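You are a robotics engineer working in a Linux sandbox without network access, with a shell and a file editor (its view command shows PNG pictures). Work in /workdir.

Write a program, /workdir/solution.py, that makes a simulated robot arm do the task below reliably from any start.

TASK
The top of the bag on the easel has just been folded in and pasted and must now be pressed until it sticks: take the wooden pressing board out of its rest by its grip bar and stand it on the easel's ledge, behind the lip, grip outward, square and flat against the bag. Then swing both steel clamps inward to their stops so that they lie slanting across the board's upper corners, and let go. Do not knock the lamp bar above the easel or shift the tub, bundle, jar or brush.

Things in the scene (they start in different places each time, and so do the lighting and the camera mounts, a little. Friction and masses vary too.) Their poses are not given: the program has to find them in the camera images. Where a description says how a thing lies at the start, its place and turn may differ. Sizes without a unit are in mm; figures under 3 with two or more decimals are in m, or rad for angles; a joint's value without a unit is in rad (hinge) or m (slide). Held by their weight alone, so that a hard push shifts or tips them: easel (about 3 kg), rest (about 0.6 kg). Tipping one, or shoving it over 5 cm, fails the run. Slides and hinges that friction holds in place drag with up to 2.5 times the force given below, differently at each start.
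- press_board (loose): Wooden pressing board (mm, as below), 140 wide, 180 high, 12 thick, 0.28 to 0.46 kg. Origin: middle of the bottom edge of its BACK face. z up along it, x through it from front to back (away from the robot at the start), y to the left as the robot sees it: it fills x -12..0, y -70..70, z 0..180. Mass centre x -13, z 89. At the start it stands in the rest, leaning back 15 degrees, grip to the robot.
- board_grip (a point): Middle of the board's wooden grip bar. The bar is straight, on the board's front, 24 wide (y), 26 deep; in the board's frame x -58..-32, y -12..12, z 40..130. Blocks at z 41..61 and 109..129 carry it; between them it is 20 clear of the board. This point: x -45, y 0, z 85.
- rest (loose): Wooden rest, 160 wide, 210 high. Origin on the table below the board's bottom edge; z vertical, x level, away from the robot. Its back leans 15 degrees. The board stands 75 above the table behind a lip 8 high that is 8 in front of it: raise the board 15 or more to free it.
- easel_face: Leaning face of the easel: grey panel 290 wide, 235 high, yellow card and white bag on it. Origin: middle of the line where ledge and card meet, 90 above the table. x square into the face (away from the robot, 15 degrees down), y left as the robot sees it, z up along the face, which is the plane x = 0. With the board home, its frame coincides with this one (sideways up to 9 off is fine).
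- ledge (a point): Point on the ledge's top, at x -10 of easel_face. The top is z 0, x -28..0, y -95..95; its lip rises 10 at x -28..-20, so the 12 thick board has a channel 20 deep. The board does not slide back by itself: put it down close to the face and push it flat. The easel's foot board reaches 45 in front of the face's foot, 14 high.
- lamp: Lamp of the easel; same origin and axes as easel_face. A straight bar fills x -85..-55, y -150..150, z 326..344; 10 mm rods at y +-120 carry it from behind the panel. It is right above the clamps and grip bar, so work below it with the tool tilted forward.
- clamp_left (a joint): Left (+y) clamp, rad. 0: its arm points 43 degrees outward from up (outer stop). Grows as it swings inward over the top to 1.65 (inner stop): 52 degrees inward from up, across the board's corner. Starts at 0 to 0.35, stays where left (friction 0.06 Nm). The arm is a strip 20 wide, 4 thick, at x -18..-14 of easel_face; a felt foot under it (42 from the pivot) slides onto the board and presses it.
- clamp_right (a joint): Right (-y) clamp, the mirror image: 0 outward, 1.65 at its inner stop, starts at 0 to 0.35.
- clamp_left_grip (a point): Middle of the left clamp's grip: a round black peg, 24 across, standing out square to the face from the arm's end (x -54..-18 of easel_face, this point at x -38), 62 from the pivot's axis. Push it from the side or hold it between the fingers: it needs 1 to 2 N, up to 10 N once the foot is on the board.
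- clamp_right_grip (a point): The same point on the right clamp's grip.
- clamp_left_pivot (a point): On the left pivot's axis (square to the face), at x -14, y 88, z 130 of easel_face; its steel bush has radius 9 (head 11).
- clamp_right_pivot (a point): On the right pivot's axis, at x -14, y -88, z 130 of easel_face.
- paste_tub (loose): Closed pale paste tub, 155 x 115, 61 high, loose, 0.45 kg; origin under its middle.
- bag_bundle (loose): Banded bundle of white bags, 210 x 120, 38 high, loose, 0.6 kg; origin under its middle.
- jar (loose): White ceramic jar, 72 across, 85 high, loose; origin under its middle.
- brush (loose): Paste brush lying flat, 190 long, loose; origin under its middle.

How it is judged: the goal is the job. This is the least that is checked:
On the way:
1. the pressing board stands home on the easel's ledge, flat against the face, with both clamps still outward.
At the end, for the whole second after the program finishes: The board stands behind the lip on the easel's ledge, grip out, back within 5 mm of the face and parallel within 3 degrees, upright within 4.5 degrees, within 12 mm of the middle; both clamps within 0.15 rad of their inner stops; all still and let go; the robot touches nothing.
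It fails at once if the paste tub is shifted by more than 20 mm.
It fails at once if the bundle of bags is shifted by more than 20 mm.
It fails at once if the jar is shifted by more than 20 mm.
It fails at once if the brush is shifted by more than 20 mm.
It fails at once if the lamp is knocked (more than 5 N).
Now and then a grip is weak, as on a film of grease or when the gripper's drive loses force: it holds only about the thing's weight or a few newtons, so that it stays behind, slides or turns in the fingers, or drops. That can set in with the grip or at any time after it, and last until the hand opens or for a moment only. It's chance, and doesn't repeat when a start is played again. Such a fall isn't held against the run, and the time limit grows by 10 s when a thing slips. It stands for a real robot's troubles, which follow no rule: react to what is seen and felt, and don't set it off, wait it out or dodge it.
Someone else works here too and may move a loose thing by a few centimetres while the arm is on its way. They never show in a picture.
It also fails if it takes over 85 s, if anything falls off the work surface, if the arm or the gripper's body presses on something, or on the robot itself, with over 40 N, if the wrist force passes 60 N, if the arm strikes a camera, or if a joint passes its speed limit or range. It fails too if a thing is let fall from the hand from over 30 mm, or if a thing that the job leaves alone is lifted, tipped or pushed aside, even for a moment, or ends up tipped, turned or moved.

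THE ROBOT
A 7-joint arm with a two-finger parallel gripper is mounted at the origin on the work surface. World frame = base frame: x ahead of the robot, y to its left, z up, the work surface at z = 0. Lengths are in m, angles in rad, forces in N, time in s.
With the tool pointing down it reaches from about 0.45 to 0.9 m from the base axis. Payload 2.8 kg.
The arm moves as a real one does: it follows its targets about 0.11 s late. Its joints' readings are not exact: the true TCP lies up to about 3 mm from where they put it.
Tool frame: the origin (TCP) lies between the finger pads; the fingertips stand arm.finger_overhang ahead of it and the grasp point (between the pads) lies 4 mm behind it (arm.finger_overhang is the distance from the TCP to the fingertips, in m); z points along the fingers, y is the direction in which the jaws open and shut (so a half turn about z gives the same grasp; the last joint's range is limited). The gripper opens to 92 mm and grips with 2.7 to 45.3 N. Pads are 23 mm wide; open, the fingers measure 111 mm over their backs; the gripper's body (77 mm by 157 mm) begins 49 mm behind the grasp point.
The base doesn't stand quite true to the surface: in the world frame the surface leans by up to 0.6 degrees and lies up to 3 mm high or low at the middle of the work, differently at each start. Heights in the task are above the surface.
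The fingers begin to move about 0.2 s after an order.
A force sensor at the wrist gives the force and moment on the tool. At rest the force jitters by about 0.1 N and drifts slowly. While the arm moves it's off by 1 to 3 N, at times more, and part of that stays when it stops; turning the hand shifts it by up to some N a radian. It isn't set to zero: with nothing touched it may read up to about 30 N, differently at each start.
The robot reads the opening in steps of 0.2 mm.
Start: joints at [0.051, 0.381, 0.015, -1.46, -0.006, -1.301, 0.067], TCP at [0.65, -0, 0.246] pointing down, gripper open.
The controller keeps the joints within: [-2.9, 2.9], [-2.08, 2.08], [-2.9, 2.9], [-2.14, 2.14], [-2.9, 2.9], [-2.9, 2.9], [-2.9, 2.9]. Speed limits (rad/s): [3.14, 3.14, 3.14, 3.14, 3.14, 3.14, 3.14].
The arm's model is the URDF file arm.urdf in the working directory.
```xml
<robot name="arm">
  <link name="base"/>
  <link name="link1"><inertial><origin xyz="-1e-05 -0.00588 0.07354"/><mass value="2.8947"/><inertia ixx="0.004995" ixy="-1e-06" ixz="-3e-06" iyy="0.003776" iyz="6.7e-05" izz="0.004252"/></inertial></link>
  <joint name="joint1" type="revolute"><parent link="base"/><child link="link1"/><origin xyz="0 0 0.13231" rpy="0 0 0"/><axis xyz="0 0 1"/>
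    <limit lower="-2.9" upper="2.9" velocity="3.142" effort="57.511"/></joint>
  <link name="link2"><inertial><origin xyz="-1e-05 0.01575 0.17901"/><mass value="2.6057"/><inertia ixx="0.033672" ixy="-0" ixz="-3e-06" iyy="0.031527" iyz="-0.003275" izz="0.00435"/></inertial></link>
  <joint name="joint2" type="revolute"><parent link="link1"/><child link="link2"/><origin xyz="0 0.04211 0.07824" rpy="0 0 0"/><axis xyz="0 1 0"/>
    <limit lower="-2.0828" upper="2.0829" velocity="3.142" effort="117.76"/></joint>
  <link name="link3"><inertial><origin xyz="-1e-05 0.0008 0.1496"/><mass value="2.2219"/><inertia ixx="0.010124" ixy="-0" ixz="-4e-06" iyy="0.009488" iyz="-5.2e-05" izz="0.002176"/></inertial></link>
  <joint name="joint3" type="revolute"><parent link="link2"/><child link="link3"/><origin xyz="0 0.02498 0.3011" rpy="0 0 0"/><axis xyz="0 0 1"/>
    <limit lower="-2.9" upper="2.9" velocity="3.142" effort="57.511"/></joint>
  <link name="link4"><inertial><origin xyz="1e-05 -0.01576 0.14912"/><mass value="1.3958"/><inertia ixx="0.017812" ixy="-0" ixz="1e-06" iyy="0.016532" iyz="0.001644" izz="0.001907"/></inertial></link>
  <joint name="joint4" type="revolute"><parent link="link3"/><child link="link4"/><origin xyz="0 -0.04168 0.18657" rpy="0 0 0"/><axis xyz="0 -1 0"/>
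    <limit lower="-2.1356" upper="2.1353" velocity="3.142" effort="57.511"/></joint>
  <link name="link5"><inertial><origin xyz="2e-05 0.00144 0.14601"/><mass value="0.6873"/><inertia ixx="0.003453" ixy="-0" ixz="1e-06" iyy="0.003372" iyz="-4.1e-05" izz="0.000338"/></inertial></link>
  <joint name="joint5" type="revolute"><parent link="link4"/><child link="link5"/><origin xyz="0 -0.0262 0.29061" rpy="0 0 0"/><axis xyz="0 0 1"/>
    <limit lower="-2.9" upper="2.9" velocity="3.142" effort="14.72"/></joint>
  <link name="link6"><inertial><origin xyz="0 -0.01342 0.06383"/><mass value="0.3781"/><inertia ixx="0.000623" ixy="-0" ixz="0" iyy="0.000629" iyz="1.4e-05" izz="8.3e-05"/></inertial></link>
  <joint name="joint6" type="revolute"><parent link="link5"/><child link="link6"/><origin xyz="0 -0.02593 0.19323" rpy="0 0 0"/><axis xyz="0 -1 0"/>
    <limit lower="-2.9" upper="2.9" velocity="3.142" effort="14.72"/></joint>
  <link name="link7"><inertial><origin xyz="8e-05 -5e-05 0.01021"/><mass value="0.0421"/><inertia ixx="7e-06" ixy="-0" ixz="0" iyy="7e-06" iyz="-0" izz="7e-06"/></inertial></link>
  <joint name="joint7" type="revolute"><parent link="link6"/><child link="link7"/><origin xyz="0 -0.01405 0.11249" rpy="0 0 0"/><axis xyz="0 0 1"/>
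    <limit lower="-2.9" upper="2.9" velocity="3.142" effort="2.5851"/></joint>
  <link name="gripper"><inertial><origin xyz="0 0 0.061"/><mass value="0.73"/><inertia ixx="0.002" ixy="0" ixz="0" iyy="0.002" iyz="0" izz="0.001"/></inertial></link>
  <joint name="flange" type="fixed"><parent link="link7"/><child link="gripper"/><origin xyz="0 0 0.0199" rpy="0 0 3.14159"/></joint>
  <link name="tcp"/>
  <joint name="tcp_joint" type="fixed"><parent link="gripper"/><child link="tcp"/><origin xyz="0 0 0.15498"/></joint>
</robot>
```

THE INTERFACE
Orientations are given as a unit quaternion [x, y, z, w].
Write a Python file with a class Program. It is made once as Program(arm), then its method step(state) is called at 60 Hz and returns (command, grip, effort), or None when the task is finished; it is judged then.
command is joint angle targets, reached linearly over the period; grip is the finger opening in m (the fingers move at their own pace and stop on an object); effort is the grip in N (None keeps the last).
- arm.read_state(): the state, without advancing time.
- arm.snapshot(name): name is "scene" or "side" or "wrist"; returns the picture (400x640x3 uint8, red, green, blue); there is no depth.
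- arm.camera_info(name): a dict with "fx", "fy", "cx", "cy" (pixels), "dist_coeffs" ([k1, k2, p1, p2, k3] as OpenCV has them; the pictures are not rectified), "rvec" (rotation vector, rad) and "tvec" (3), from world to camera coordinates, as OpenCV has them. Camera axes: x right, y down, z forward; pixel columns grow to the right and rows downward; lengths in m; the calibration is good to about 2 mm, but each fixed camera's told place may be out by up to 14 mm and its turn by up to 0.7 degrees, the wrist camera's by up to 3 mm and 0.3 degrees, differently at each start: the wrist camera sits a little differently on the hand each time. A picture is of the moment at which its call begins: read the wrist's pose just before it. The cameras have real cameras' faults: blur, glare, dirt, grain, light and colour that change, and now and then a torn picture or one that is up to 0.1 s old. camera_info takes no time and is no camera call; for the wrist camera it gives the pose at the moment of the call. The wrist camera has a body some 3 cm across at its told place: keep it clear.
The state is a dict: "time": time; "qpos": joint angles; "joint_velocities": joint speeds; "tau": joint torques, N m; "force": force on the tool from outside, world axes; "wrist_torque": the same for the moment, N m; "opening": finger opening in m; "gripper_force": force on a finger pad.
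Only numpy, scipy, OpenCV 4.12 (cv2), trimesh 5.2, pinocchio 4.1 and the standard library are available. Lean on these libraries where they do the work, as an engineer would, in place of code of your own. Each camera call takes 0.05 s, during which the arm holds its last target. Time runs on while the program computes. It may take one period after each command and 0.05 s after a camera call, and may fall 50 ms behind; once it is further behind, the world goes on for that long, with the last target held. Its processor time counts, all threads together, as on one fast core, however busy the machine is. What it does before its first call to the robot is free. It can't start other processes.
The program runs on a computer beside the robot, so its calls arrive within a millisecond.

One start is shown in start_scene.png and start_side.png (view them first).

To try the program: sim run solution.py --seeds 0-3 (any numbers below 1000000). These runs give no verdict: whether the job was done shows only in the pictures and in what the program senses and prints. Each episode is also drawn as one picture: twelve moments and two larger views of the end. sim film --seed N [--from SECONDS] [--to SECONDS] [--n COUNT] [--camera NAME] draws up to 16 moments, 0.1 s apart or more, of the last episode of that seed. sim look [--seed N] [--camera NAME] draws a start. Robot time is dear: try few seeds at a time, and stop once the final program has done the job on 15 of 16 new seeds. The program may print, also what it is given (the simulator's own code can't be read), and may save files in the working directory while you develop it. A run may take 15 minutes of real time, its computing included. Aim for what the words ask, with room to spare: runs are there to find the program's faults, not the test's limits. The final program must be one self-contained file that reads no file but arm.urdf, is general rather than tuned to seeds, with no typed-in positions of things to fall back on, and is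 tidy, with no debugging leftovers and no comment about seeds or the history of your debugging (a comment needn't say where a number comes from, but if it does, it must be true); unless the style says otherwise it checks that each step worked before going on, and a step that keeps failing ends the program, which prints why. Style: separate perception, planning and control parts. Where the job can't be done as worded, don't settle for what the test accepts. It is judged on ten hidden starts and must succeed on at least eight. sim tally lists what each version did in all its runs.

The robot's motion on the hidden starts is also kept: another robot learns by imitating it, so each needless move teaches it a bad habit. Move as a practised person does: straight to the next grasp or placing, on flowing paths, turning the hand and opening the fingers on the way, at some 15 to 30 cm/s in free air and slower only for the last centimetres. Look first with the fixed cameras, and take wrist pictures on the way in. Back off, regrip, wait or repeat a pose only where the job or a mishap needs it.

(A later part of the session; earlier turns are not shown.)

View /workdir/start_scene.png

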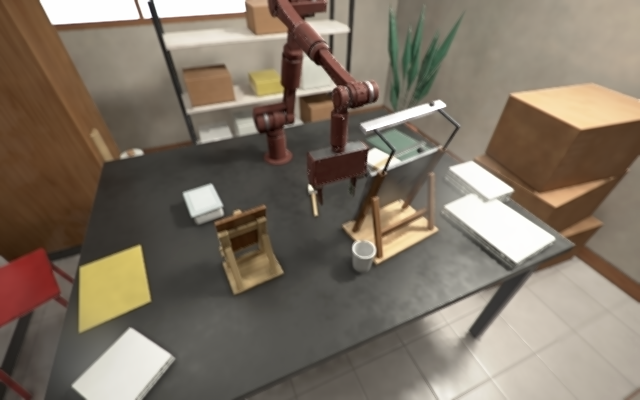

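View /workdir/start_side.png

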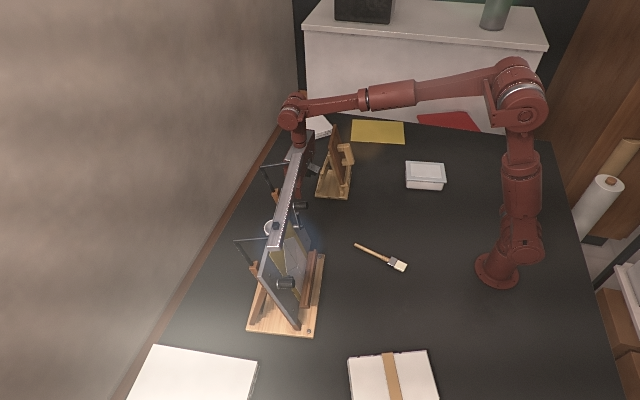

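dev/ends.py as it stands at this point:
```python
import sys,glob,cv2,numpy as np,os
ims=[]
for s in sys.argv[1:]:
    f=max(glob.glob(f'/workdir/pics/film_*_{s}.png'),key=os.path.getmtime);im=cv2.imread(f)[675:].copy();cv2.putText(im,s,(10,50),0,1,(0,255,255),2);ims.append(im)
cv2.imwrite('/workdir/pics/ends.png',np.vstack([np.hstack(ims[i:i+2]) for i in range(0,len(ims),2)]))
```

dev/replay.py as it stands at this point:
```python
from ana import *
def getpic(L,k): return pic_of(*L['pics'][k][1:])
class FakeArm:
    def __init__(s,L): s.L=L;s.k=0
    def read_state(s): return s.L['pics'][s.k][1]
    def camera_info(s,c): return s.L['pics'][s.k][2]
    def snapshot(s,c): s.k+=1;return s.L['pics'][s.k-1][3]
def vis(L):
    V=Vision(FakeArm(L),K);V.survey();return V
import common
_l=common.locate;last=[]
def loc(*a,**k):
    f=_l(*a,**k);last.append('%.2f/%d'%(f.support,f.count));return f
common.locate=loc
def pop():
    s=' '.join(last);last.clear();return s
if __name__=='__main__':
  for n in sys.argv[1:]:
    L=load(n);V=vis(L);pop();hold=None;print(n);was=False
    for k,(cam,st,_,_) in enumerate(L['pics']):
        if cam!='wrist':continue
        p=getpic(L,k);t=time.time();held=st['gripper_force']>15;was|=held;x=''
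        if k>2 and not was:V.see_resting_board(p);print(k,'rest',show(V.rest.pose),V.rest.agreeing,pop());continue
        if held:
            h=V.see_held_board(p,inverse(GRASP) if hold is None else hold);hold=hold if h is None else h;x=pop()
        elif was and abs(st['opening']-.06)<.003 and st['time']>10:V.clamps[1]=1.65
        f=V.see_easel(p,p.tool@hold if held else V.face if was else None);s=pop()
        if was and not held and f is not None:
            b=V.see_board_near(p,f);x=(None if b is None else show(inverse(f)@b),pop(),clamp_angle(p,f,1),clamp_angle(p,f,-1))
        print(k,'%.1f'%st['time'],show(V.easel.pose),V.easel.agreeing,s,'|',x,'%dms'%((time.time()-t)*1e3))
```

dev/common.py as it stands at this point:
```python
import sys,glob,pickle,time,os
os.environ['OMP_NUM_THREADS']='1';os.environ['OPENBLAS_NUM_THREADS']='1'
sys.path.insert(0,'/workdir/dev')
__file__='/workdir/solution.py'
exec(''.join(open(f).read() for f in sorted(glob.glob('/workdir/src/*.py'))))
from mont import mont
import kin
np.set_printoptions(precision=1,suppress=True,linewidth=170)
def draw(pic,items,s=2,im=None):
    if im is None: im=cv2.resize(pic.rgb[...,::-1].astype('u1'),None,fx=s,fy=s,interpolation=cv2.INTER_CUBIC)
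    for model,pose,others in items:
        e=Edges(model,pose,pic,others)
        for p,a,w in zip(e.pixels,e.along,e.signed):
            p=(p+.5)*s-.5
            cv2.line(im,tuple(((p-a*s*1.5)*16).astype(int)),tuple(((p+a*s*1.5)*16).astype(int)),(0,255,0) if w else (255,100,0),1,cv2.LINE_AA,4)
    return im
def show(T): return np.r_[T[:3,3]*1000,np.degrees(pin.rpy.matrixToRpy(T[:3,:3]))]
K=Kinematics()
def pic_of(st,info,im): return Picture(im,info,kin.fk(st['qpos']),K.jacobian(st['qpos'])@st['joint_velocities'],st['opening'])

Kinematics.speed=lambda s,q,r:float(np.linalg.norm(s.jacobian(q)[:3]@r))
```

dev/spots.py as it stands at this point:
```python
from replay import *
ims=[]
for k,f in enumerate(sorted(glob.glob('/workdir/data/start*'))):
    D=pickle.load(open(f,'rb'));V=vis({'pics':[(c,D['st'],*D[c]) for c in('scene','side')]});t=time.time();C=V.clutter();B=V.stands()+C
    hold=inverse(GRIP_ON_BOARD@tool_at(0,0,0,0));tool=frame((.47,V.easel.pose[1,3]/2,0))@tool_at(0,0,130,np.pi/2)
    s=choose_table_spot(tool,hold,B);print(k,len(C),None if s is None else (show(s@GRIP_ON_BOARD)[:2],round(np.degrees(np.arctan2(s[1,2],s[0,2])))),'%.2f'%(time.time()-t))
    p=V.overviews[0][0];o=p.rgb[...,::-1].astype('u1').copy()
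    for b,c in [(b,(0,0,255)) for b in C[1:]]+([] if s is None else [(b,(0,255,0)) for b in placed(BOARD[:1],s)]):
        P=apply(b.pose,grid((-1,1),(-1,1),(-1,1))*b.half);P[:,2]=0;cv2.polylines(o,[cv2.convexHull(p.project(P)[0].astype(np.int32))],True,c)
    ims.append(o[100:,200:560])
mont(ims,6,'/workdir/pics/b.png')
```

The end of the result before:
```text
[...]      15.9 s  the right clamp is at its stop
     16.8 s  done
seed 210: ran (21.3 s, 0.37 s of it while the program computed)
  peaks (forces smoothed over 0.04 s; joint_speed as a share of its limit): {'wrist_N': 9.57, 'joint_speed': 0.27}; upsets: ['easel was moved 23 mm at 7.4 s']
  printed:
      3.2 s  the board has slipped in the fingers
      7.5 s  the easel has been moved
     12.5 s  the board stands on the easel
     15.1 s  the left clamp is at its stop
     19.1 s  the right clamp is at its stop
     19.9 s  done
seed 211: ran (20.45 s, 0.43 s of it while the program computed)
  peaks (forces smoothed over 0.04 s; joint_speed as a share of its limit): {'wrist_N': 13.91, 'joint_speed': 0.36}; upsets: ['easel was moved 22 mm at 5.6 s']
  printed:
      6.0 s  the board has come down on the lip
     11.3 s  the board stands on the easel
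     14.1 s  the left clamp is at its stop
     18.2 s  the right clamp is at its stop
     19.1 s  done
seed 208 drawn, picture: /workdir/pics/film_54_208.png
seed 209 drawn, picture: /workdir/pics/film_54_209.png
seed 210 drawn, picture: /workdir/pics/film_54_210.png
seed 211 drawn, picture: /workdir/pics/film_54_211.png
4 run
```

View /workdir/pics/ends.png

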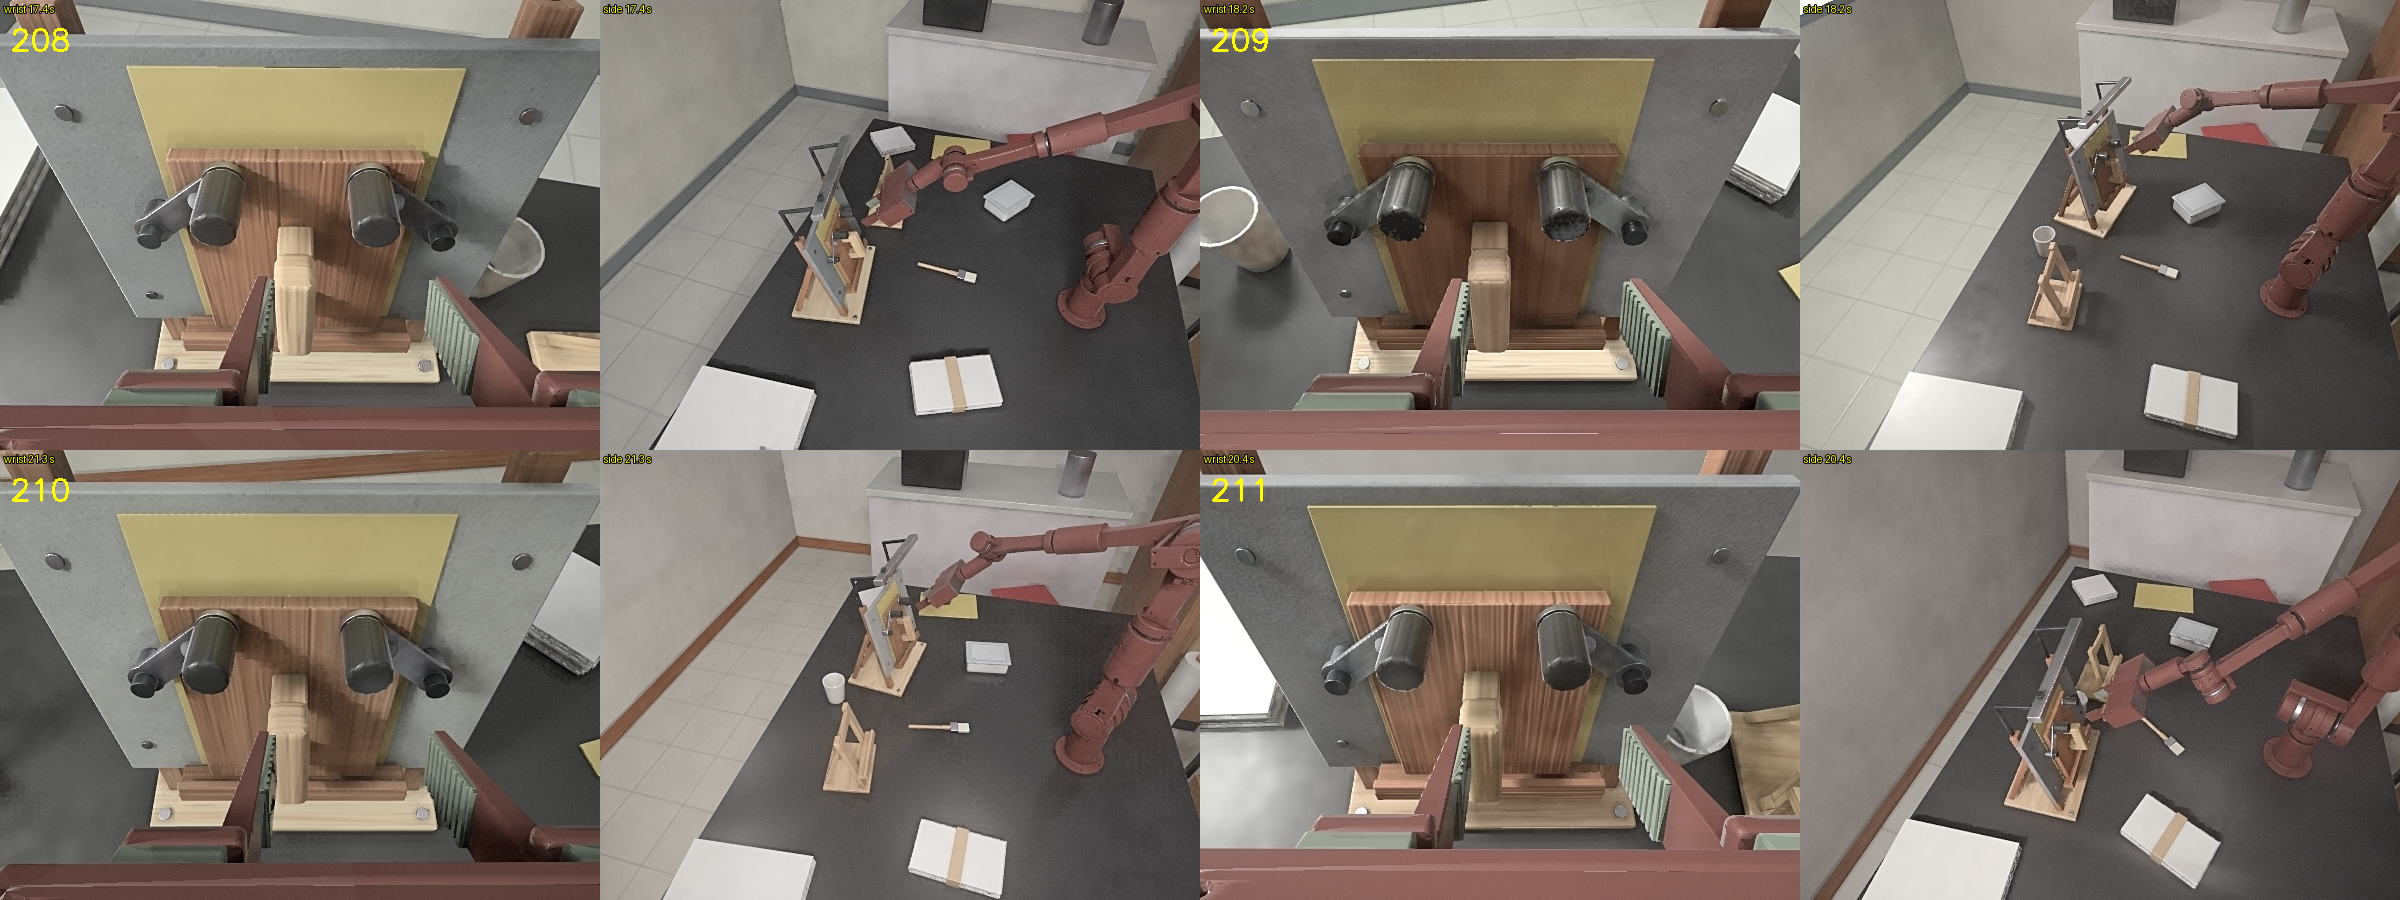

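```bash
cd /workdir && sim run solution.py --seeds 212-215; python3 dev/ends.py 212 213 214 215; sim tally
```

View /workdir/pics/ends.png

```text
seed 212: ran (17.96 s, 0.34 s of it while the program computed)
  peaks (forces smoothed over 0.04 s; joint_speed as a share of its limit): {'wrist_N': 11.69, 'joint_speed': 0.53}
  printed:
      9.3 s  the board stands on the easel
     11.9 s  the left clamp is at its stop
     15.7 s  the right clamp is at its stop
     16.6 s  done
seed 213: ran (18.11 s, 0.53 s of it while the program computed)
  peaks (forces smoothed over 0.04 s; joint_speed as a share of its limit): {'wrist_N': 9.64, 'joint_speed': 0.37}
  printed:
      9.2 s  the board stands on the easel
     11.9 s  the left clamp is at its stop
     15.9 s  the right clamp is at its stop
     16.8 s  done
seed 214: ran (18.64 s, 0.47 s of it while the program computed)
  peaks (forces smoothed over 0.04 s; joint_speed as a share of its limit): {'wrist_N': 10.41, 'joint_speed': 0.47}; upsets: ['easel was moved 24 mm at 5.5 s']
  printed:
      9.9 s  the board stands on the easel
     12.5 s  the left clamp is at its stop
     16.4 s  the right clamp is at its stop
     17.3 s  done
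seed 215: ran (17.87 s, 0.44 s of it while the program computed)
  peaks (forces smoothed over 0.04 s; joint_speed as a share of its limit): {'wrist_N': 8.03, 'joint_speed': 0.48}; upsets: ['easel was moved 25 mm at 4.9 s']
  printed:
      9.1 s  the board stands on the easel
     11.7 s  the left clamp is at its stop
     15.7 s  the right clamp is at its stop
     16.5 s  done
seed 212 drawn, picture: /workdir/pics/film_58_212.png
seed 213 drawn, picture: /workdir/pics/film_58_213.png
seed 214 drawn, picture: /workdir/pics/film_58_214.png
seed 215 drawn, picture: /workdir/pics/film_58_215.png
4 run
versions 1-6: 28 runs
version 7, dev/faulty.py: 1 runs, on seeds 5; peak wrist force 10 N, highest fall 92 mm, largest shift of a thing to be left alone 75 mm
version 8, dev/faulty.py: 1 runs, on seeds 1; peak wrist force 8 N, highest fall 208 mm, largest shift of a thing to be left alone 113 mm
version 9, dev/faulty.py: 1 runs, on seeds 6; peak wrist force 10 N, highest fall 0 mm, largest shift of a thing to be left alone 0 mm
version 10, dev/faulty.py: 1 runs, on seeds 7; peak wrist force 11 N, highest fall 0 mm, largest shift of a thing to be left alone 0 mm
version 11, dev/faulty.py: 1 runs, on seeds 8; peak wrist force 8 N, highest fall 1 mm, largest shift of a thing to be left alone 0 mm
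version 12, dev/faulty.py: 1 runs, on seeds 8; peak wrist force 13 N, highest fall 128 mm, largest shift of a thing to be left alone 145 mm
version 13, solution.py: 4 runs, on seeds 100-103; peak wrist force 12 N, highest fall 0 mm, largest shift of a thing to be left alone 0 mm
version 14, dev/logged.py: 1 runs, on seeds 102; peak wrist force 11 N, highest fall 0 mm, largest shift of a thing to be left alone 0 mm
version 15, dev/faulty.py: 1 runs, on seeds 101; peak wrist force 11 N, highest fall 0 mm, largest shift of a thing to be left alone 0 mm
version 16, dev/faulty.py: 1 runs, on seeds 100; peak wrist force 10 N, highest fall 0 mm, largest shift of a thing to be left alone 0 mm
version 17, solution.py as it stands: 16 runs, on seeds 200-215; peak wrist force 14 N, highest fall 0 mm, largest shift of a thing to be left alone 7 mm
version 18, dev/logged.py: 1 runs, on seeds 207; peak wrist force 12 N, highest fall 0 mm, largest shift of a thing to be left alone 7 mm
```

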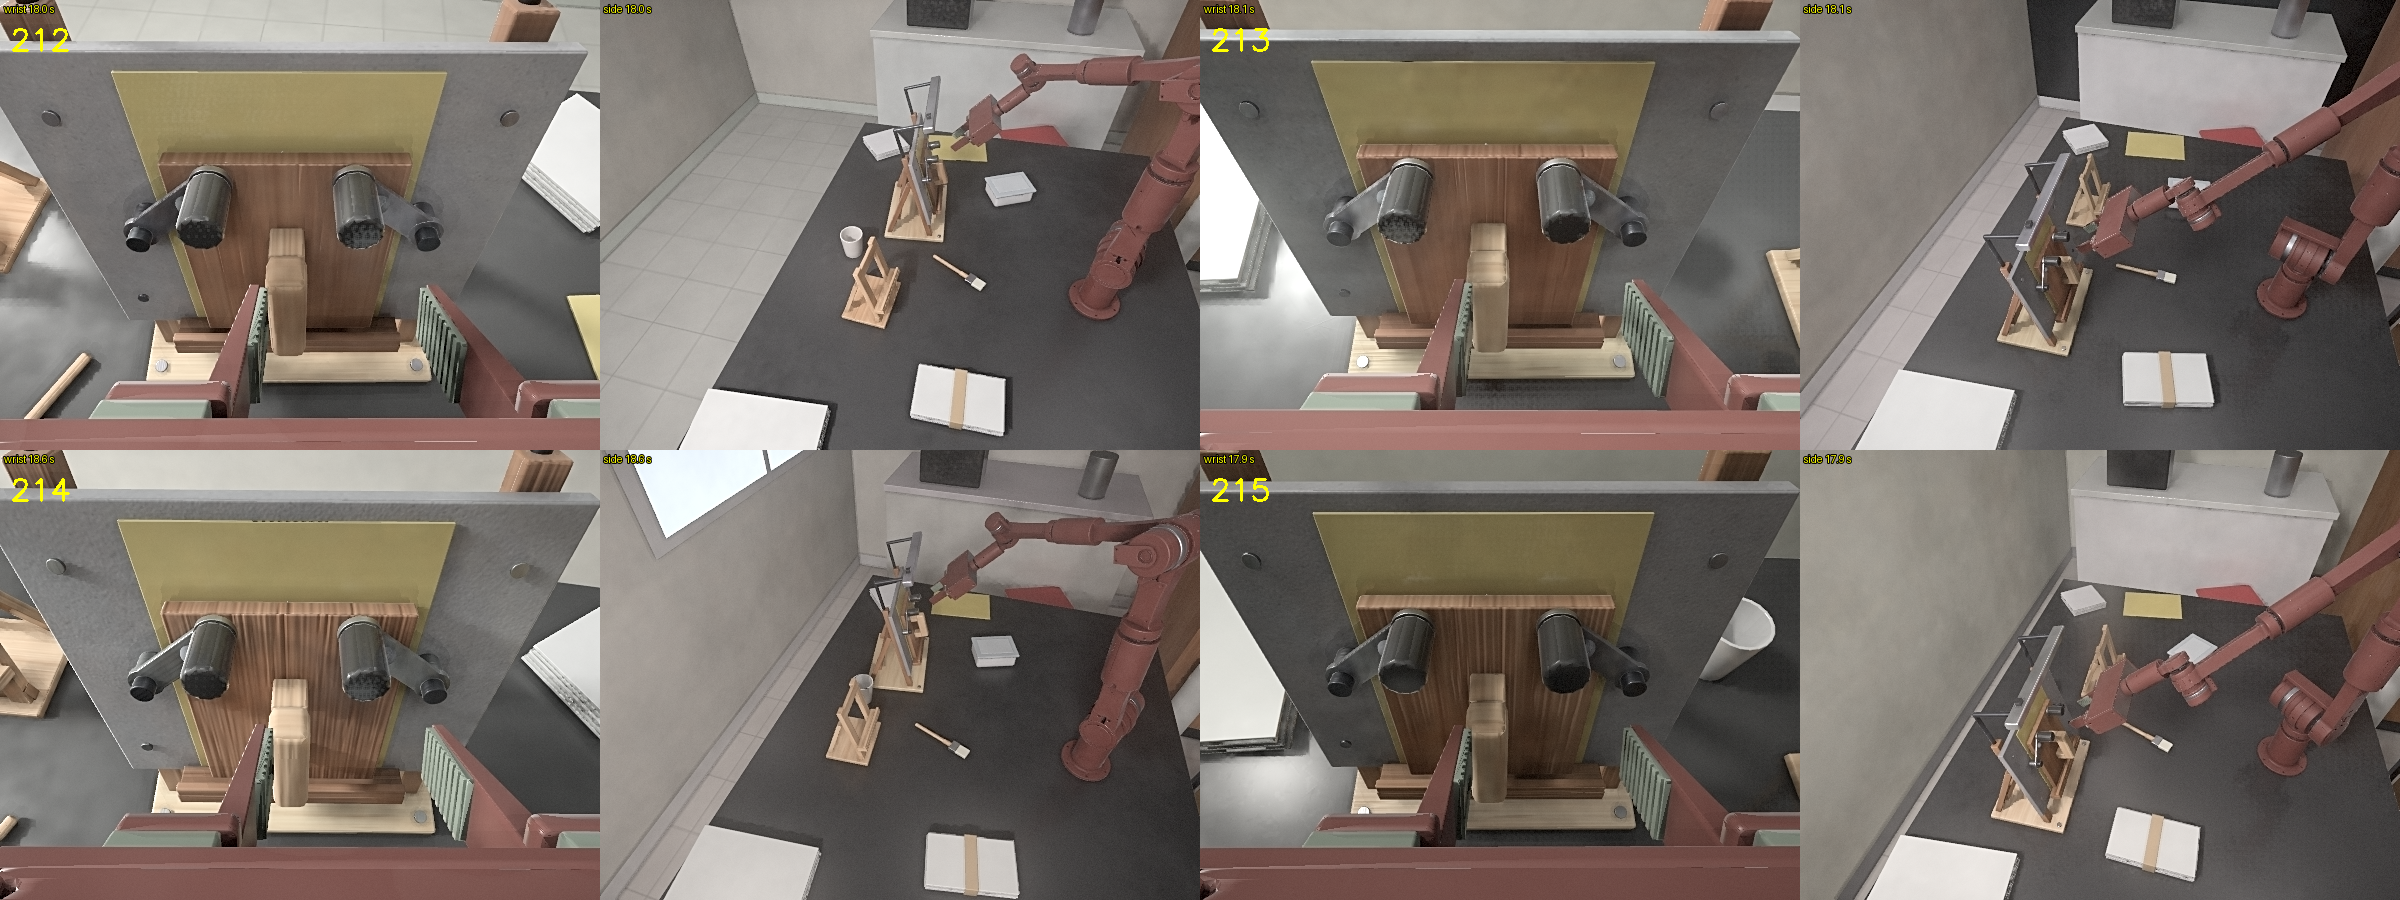

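```bash
cd /workdir && sim film --seed 207 --from 0 --to 9 --n 16 --camera scene | tee /tmp/o; cp $(sed 's/picture: //' /tmp/o) pics/c.png; sim film --seed 207 --from 5.0 --to 6.5 --n 16 --camera scene | tee /tmp/o;  cp $(sed 's/picture: //' /tmp/o) pics/d.png; python3 - <<'E'
import cv2,numpy as np
out=[]
for f in 'cd':
    im=cv2.imread(f'/workdir/pics/{f}.png');T=[im[225*(k//4):225*(k//4+1),300*(k%4):300*(k%4+1)] for k in range(16)]
    R=[cv2.resize(t[90:200,90:230],None,fx=2.2,fy=2.2,interpolation=cv2.INTER_CUBIC) for t in T]
    for r,t in zip(R,T):r[:14,:70]=t[:14,:70]
    out+= [np.hstack(R[:8]),np.hstack(R[8:])]
cv2.imwrite('/workdir/pics/b.png',np.vstack(out))
E
```

View /workdir/pics/b.png

```text
picture: /workdir/pics/part_6_207.png
picture: /workdir/pics/part_7_207.png
```

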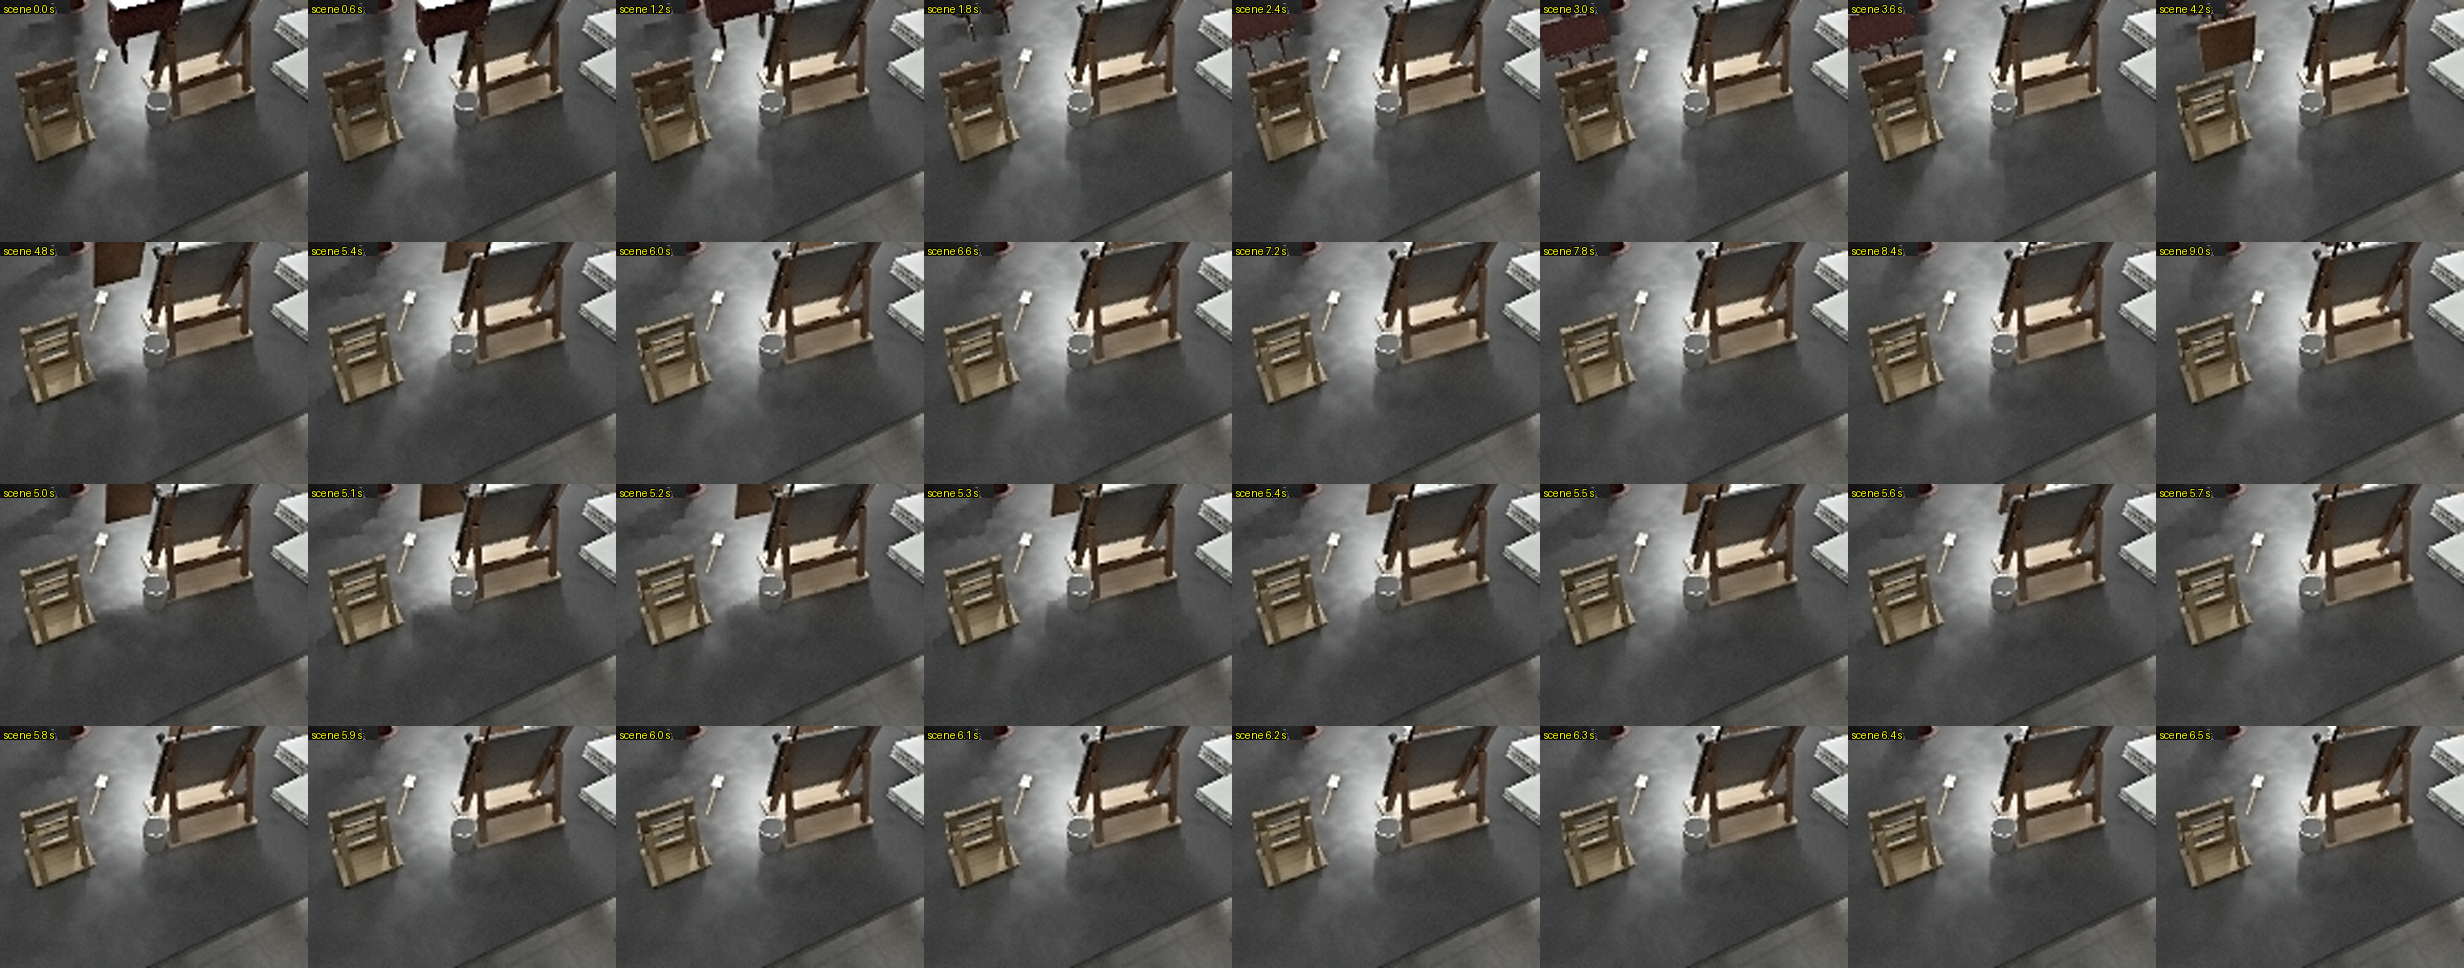

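```bash
cd /workdir && sim film --seed 207 --from 0.4 --to 1.5 --n 12 --camera side | tee /tmp/o; cp $(sed 's/picture: //' /tmp/o) pics/c.png; sim film --seed 207 --from 0.4 --to 1.5 --n 12 --camera scene | tee /tmp/o;  cp $(sed 's/picture: //' /tmp/o) pics/d.png; cd dev; python3 - <<'E'
from replay import *
out=[]
for f,(y,x) in (('c',(40,80)),('d',(10,110))):
    im=cv2.imread(f'/workdir/pics/{f}.png');T=[im[225*(k//4):225*(k//4+1),300*(k%4):300*(k%4+1)] for k in range(12)]
    R=[cv2.resize(t[y:y+130,x:x+120],None,fx=3,fy=3,interpolation=cv2.INTER_CUBIC) for t in T]
    for r,t in zip(R,T):r[:14,:70]=t[:14,:70]
    out+= [np.hstack(R[:6]),np.hstack(R[6:])]
cv2.imwrite('/workdir/pics/b.png',np.vstack(out))
L=load('4735.18');V=vis(L);print(show(V.easel.pose),show(V.rest.pose))
for k,n,g,p,s,c,sg in L['fits']:
    if k==2:print(n,show(p),s,c)
V.see_easel(getpic(L,2));E=V.easel.pose;print(show(E))
f0=L['ticks'][0][0]['force']
for st,c in L['ticks'][:70:3]:
    T=K.tool(st['qpos']);print('%.2f'%st['time'],show(inverse(E)@T@POINT_DOWN),'F',st['force']-f0,'tau',np.array(st['tau'])[:4],'err',(K.tool(c[0])-T)[:3,3]*1e3,[int(1e3*clearances(T[None],hand_balls(.092),b)[0]) for b in (placed([LAMP],E),V.clamp_boxes(),placed(EASEL[2:],E))],int(1e3*arm_clearances(T[None],placed(EASEL,E))[0]))
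E
```

View /workdir/pics/b.png

```text
picture: /workdir/pics/part_8_207.png
picture: /workdir/pics/part_9_207.png
[549.1 226.7   0.    0.   -0.    0.2] [ 572.2 -218.8    0.     0.    -0.     1.1]
near_easel [548.5 215.1  -1.1  -0.3   0.3   0.3] 0.6489004888684506 246.28888894025232
near_easel [548.7 213.9   0.2  -0.4   0.5   0.3] 0.6518249080094722 246.17626363938922
near_easel [548.7 214.   -0.3  -0.4   0.4   0.4] 0.6618955799776439 247.3827609448212
near_easel [548.8 214.    0.3  -0.4   0.4   0.4] 0.6573913855508037 248.05796253177866
[548.5 215.3  -1.2  -0.2   0.2   0.3]
0.00 [  99.7 -215.   247.2    0.4   -0.2   -0.3] F [0. 0. 0.] tau [ -0.  -24.8  -1.   12.1] err [ 0. -0.  0.] [44, 43, -7] 44
0.69 [  99.7 -215.   247.2    0.4   -0.2   -0.3] F [0.1 0.  0. ] tau [ -1.  -24.8   0.   12. ] err [-0.1 -0.   0. ] [44, 43, -7] 44
0.74 [  99.7 -215.   247.2    0.4   -0.2   -0.3] F [ 0.1 -0.2 -0.1] tau [ -1.2 -25.2   0.5  11.6] err [-0.8 -0.3  0.5] [44, 43, -7] 44
0.79 [  99.7 -215.   247.6    0.4   -0.2   -0.3] F [ 0.  -0.3 -0.3] tau [ -1.2 -26.5   0.4   9.4] err [-2.6 -1.1  1.3] [44, 43, -7] 44
0.84 [  99.8 -215.   248.8    0.4   -0.4   -0.3] F [ 0.9 -0.2 -0.3] tau [ -1.2 -26.9   0.4   7.6] err [-5.8 -2.4  2. ] [43, 44, -6] 45
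0.89 [  98.4 -215.4  250.     0.4   -0.7   -0.3] F [ 0.5 -0.1 -0.3] tau [ -1.2 -27.4   0.4   7.8] err [-9.1 -4.5  3.4] [40, 44, -5] 45
0.94 [  95.5 -216.2  251.4    0.4   -1.2   -0.2] F [ 0.6  0.5 -0.2] tau [ -1.2 -27.8   0.1   8. ] err [-12.1  -7.5   5.3] [37, 43, -5] 46
0.99 [  91.2 -217.4  253.6    0.5   -1.9   -0.4] F [ 2.2  0.2 -3.4] tau [ -1.3 -27.3   0.2   8.1] err [-14.9 -11.6   6.7] [31, 42, -3] 47
1.04 [  86.6 -219.2  256.     0.6   -2.8   -0.3] F [ 4.9  2.6 -3.9] tau [ -3.2 -29.9  -1.5   8.2] err [-18.1 -16.7   7.9] [26, 42, -1] 48
1.09 [  79.3 -223.8  259.6    0.5   -3.8    0.1] F [0.6 1.2 0.1] tau [ -2.9 -24.9  -0.8   7.8] err [-18.8 -20.2   7.5] [19, 41, 4] 50
1.14 [  70.3 -230.6  263.8    0.5   -4.7    0.2] F [ 0.1  0.  -0.4] tau [ -1.7 -21.8  -0.7   7.7] err [-17.5 -22.2   6.2] [16, 40, 16] 54
1.19 [  62.6 -238.6  267.5    0.4   -6.     0.1] F [ 0.2  1.1 -0.5] tau [ -1.8 -20.3  -0.6   8. ] err [-17.2 -23.5   4.7] [18, 41, 23] 58
1.24 [  54.9 -247.3  270.8    0.4   -7.3    0.2] F [-0.6  0.3 -0.2] tau [ -1.5 -18.8  -0.6   8.1] err [-16.7 -24.5   3.3] [25, 45, 31] 64
1.29 [  47.5 -256.4  273.5    0.4   -8.6    0.3] F [-0.2 -0.1 -0.8] tau [ -1.5 -17.9  -0.5   8.2] err [-16.  -25.4   2.1] [31, 52, 40] 71
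1.34 [  40.3 -266.   275.6    0.4   -9.8    0.4] F [-0.1  0.6 -0.3] tau [ -1.5 -17.2  -0.5   8.2] err [-15.4 -26.1   1.1] [37, 60, 51] 79
1.39 [  33.4 -275.9  277.3    0.3  -11.     0.4] F [-0.1  0.8 -0.8] tau [ -1.4 -16.5  -0.4   8.3] err [-14.8 -26.7   0.2] [46, 70, 62] 89
1.44 [  26.7 -286.1  278.5    0.3  -12.2    0.5] F [-1.1 -0.3 -0. ] tau [ -1.4 -15.8  -0.4   8.3] err [-14.3 -27.2  -0.7] [57, 80, 74] 99
1.49 [  20.4 -296.6  279.4    0.3  -13.3    0.6] F [-0.   0.2 -0.2] tau [ -1.4 -15.2  -0.3   8.3] err [-13.7 -27.6  -1.6] [67, 91, 86] 109
1.59 [   7.6 -319.5  279.8    0.3  -15.5    0.7] F [-0.1  0.2  0.6] tau [ -1.4 -11.2  -0.3   9.3] err [-11.8 -27.1  -3.3] [91, 111, 112] 133
1.64 [   2.1 -332.5  279.7    0.3  -16.6    0.2] F [-0.3  0.3  0.3] tau [ -1.2 -14.7  -0.2   7.9] err [-11.4 -25.9  -4.5] [104, 123, 126] 146
1.69 [  -3.9 -344.9  278.8    0.3  -17.6    0.2] F [-0.9 -1.5 -0.7] tau [ -0.3 -12.5  -0.2   8.7] err [-10.1 -25.9  -5.4] [118, 135, 140] 159
1.74 [  -8.7 -355.9  277.7    0.3  -18.6    0.4] F [0.5 0.  0.7] tau [ -1.3 -12.5  -0.2   8.4] err [ -9.6 -27.8  -6.7] [130, 145, 152] 171
1.79 [ -13.1 -366.6  276.     0.3  -19.6    0.6] F [-0.3  0.1  0.4] tau [ -1.3 -11.9  -0.1   8.4] err [ -9.1 -30.4  -8.2] [143, 154, 163] 183
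1.84 [ -16.8 -377.6  273.8    0.4  -20.5    0.9] F [-0.3  0.3 -0.2] tau [ -1.6 -11.5  -0.1   8.4] err [ -8.7 -32.9 -10.1] [155, 164, 175] 195
```

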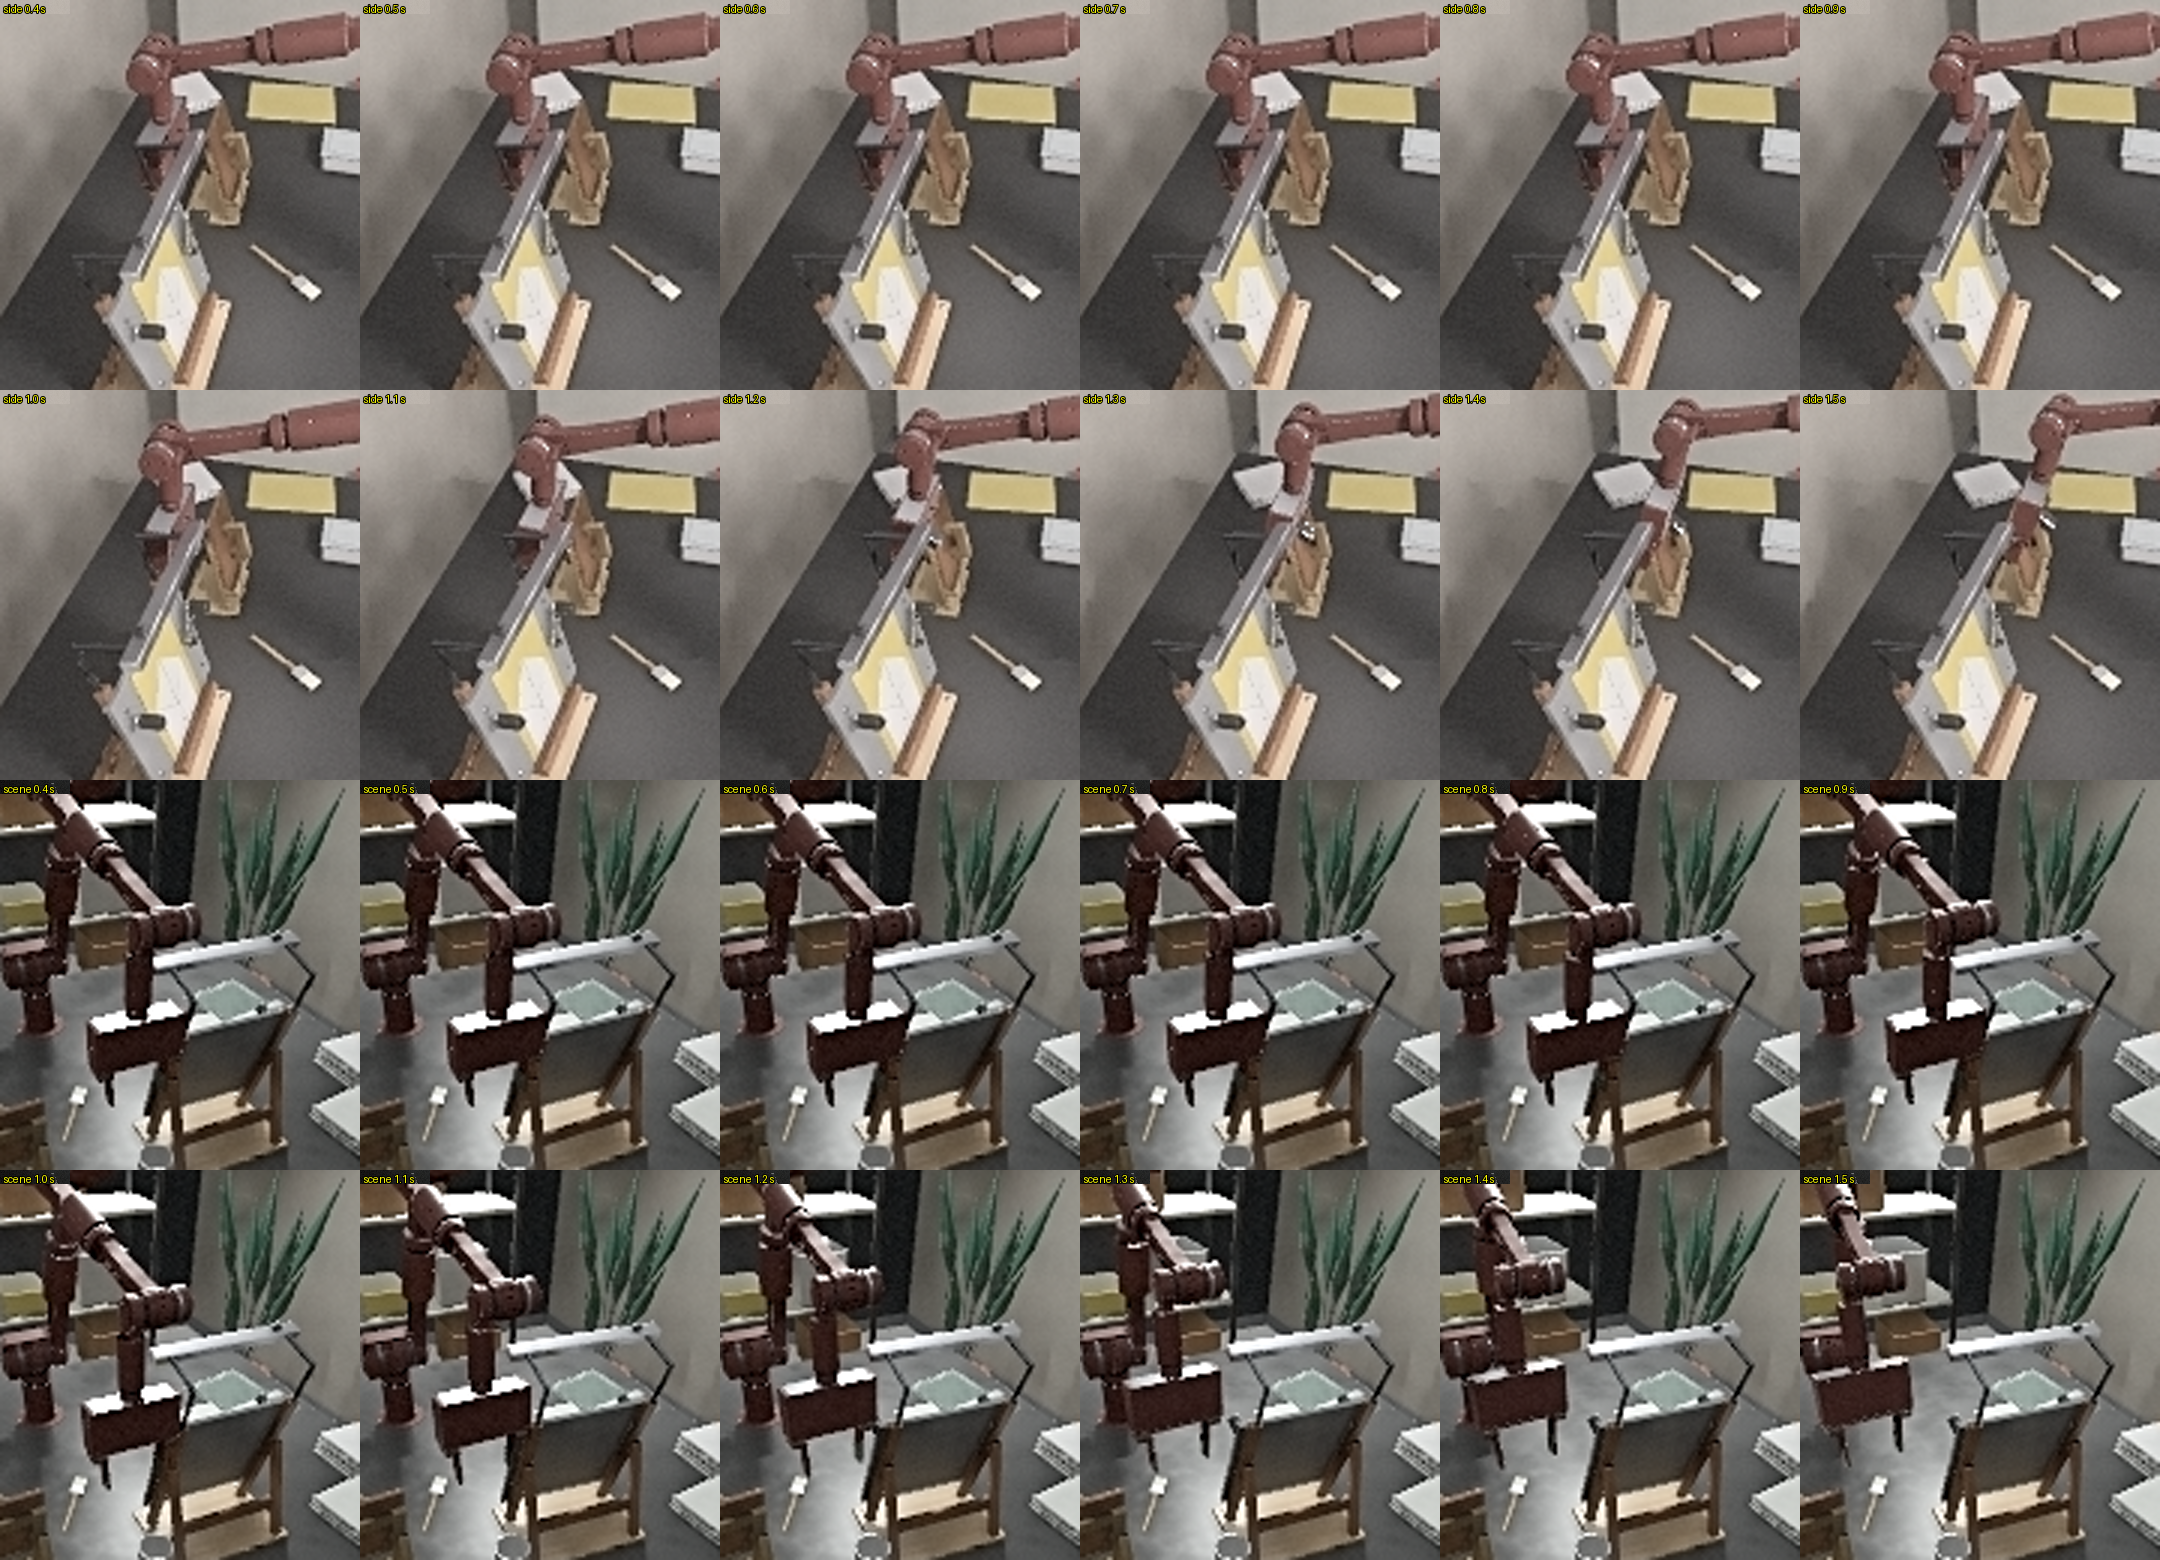

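```bash
cd /workdir/dev && cat > depart.py <<'E'
from common import *
def shell(x,y,z,st=7):
    ax=[np.linspace(a,b,max(2,int(abs(b-a)/st)+1)) for a,b in(x,y,z)];P=grid(*ax)
    on=sum((np.isclose(P[:,i],ax[i][0])|np.isclose(P[:,i],ax[i][-1])).astype(int) for i in range(3));P=P[(on>1)|((on>0)&(np.arange(len(P))%3==0))];return np.c_[P,0*P[:,0]]
TRUE=MM*np.vstack([shell((-38.5,38.5),(-78.5,78.5),(-135,-53)),shell((-12,12),(46,56),(-53,8)),shell((-12,12),(-56,-46),(-53,8)),[(76,-18.5,-135.5,17)],grid((0,),(0,),np.arange(-150,-260,-15),(27,))])
RODS=[b for y in((115,125),(-125,-115)) for b in(box((-70,28),y,(330,340),MASK,FACE_ON_EASEL),box((17,28),y,(240,340),MASK,FACE_ON_EASEL))]
def exact_clamps(F,a):
    o=[]
    for s in(1,-1):
        arm=shift(0,s*PIVOT_Y,PIVOT_Z)@frame(roll=-s*(CLAMP_OUTWARD-a));o+=[box((-54,-14),(-12,12),(50,74),MASK,arm),box((-26,0),(-11,11),(-11,74),MASK,arm)]
    return placed(o,F)
S=K.tool(kin.Q0);rng=np.random.default_rng(0);out=[];N=int(sys.argv[1]);T=[]
while len(out)<N:
    s=rng.choice([-1,1]);e=(rng.uniform(.54,.66),s*rng.uniform(.155,.27),rng.uniform(-11,11));r=(rng.uniform(.545,.7),-s*rng.uniform(.1,.23),rng.uniform(-16,16))
    if not out:e=(.5485,.215,.3);r=(.572,-.219,1)
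    if abs(e[1]-r[1])<.31:continue
    E=frame((*e[:2],0),e[2]*DEG);R=frame((*r[:2],0),r[2]*DEG);F=E@FACE_ON_EASEL
    true=placed(EASEL+RODS,E)+exact_clamps(F,rng.uniform(0,.35))+placed(REST+RESTING_BOARD,R)
    c0=clearances(S[None],TRUE,true)[0];a0=arm_clearances(S[None],true)[0]
    n1,n2=rng.normal(size=(2,3))
    if c0<.002 or a0<-.02 or (c0>.03 and rng.random()<.7):continue
    E2=E@frame((n1[0]*.003,n1[1]*.004,0),n1[2]*.7*DEG);R2=R@frame((n2[0]*.005,n2[1]*.006,0),n2[2]*1.5*DEG);F2=E2@FACE_ON_EASEL
    bx=placed(EASEL,E2)+placed(clamp_boxes(1,.17)+clamp_boxes(-1,.17),F2)+placed(REST+RESTING_BOARD,R2);t=time.time()
    c=plan_approach(S,R2@BOARD_ON_REST@GRASP,bx);T.append(time.time()-t)
    P=np.array([to_pose(v) for v in c.at(np.linspace(0,.85,70)**1.5)]);cl=clearances(P,TRUE,true)
    lamp=clearances(P,TRUE,placed([LAMP]+RODS,E))
    out.append((c0*1e3,cl.min()*1e3,lamp[0]*1e3,lamp.min()*1e3,c.length*1e3,elbow_room(P).min()*1e3,(arm_clearances(P,true).min()-min(a0,.02))*1e3,*np.r_[e[:2]]*1e3,e[2],*np.r_[r[:2]]*1e3))
o=np.array(out);print('first',o[0]);print('hit',(o[:,1]<0).sum(),'closer than min(c0-2,8)',(o[:,1]<np.minimum(o[:,0]-2,8)).sum(),'lamp<min(l0-2,12)',(o[:,3]<np.minimum(o[:,2]-2,12)).sum(),'len',np.percentile(o[:,4],[5,50,95]),'room',o[:,5].min(),'arm',o[:,6].min(),'t %.2f'%np.mean(T))
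print(o[np.argsort(o[:,1]-np.minimum(o[:,0],10))[:8]])
E
python3 depart.py 200
```

```text
Still running in the background as job /tmp/bash_jobs.1000/bde0f5d4878e (pid 22270).
```

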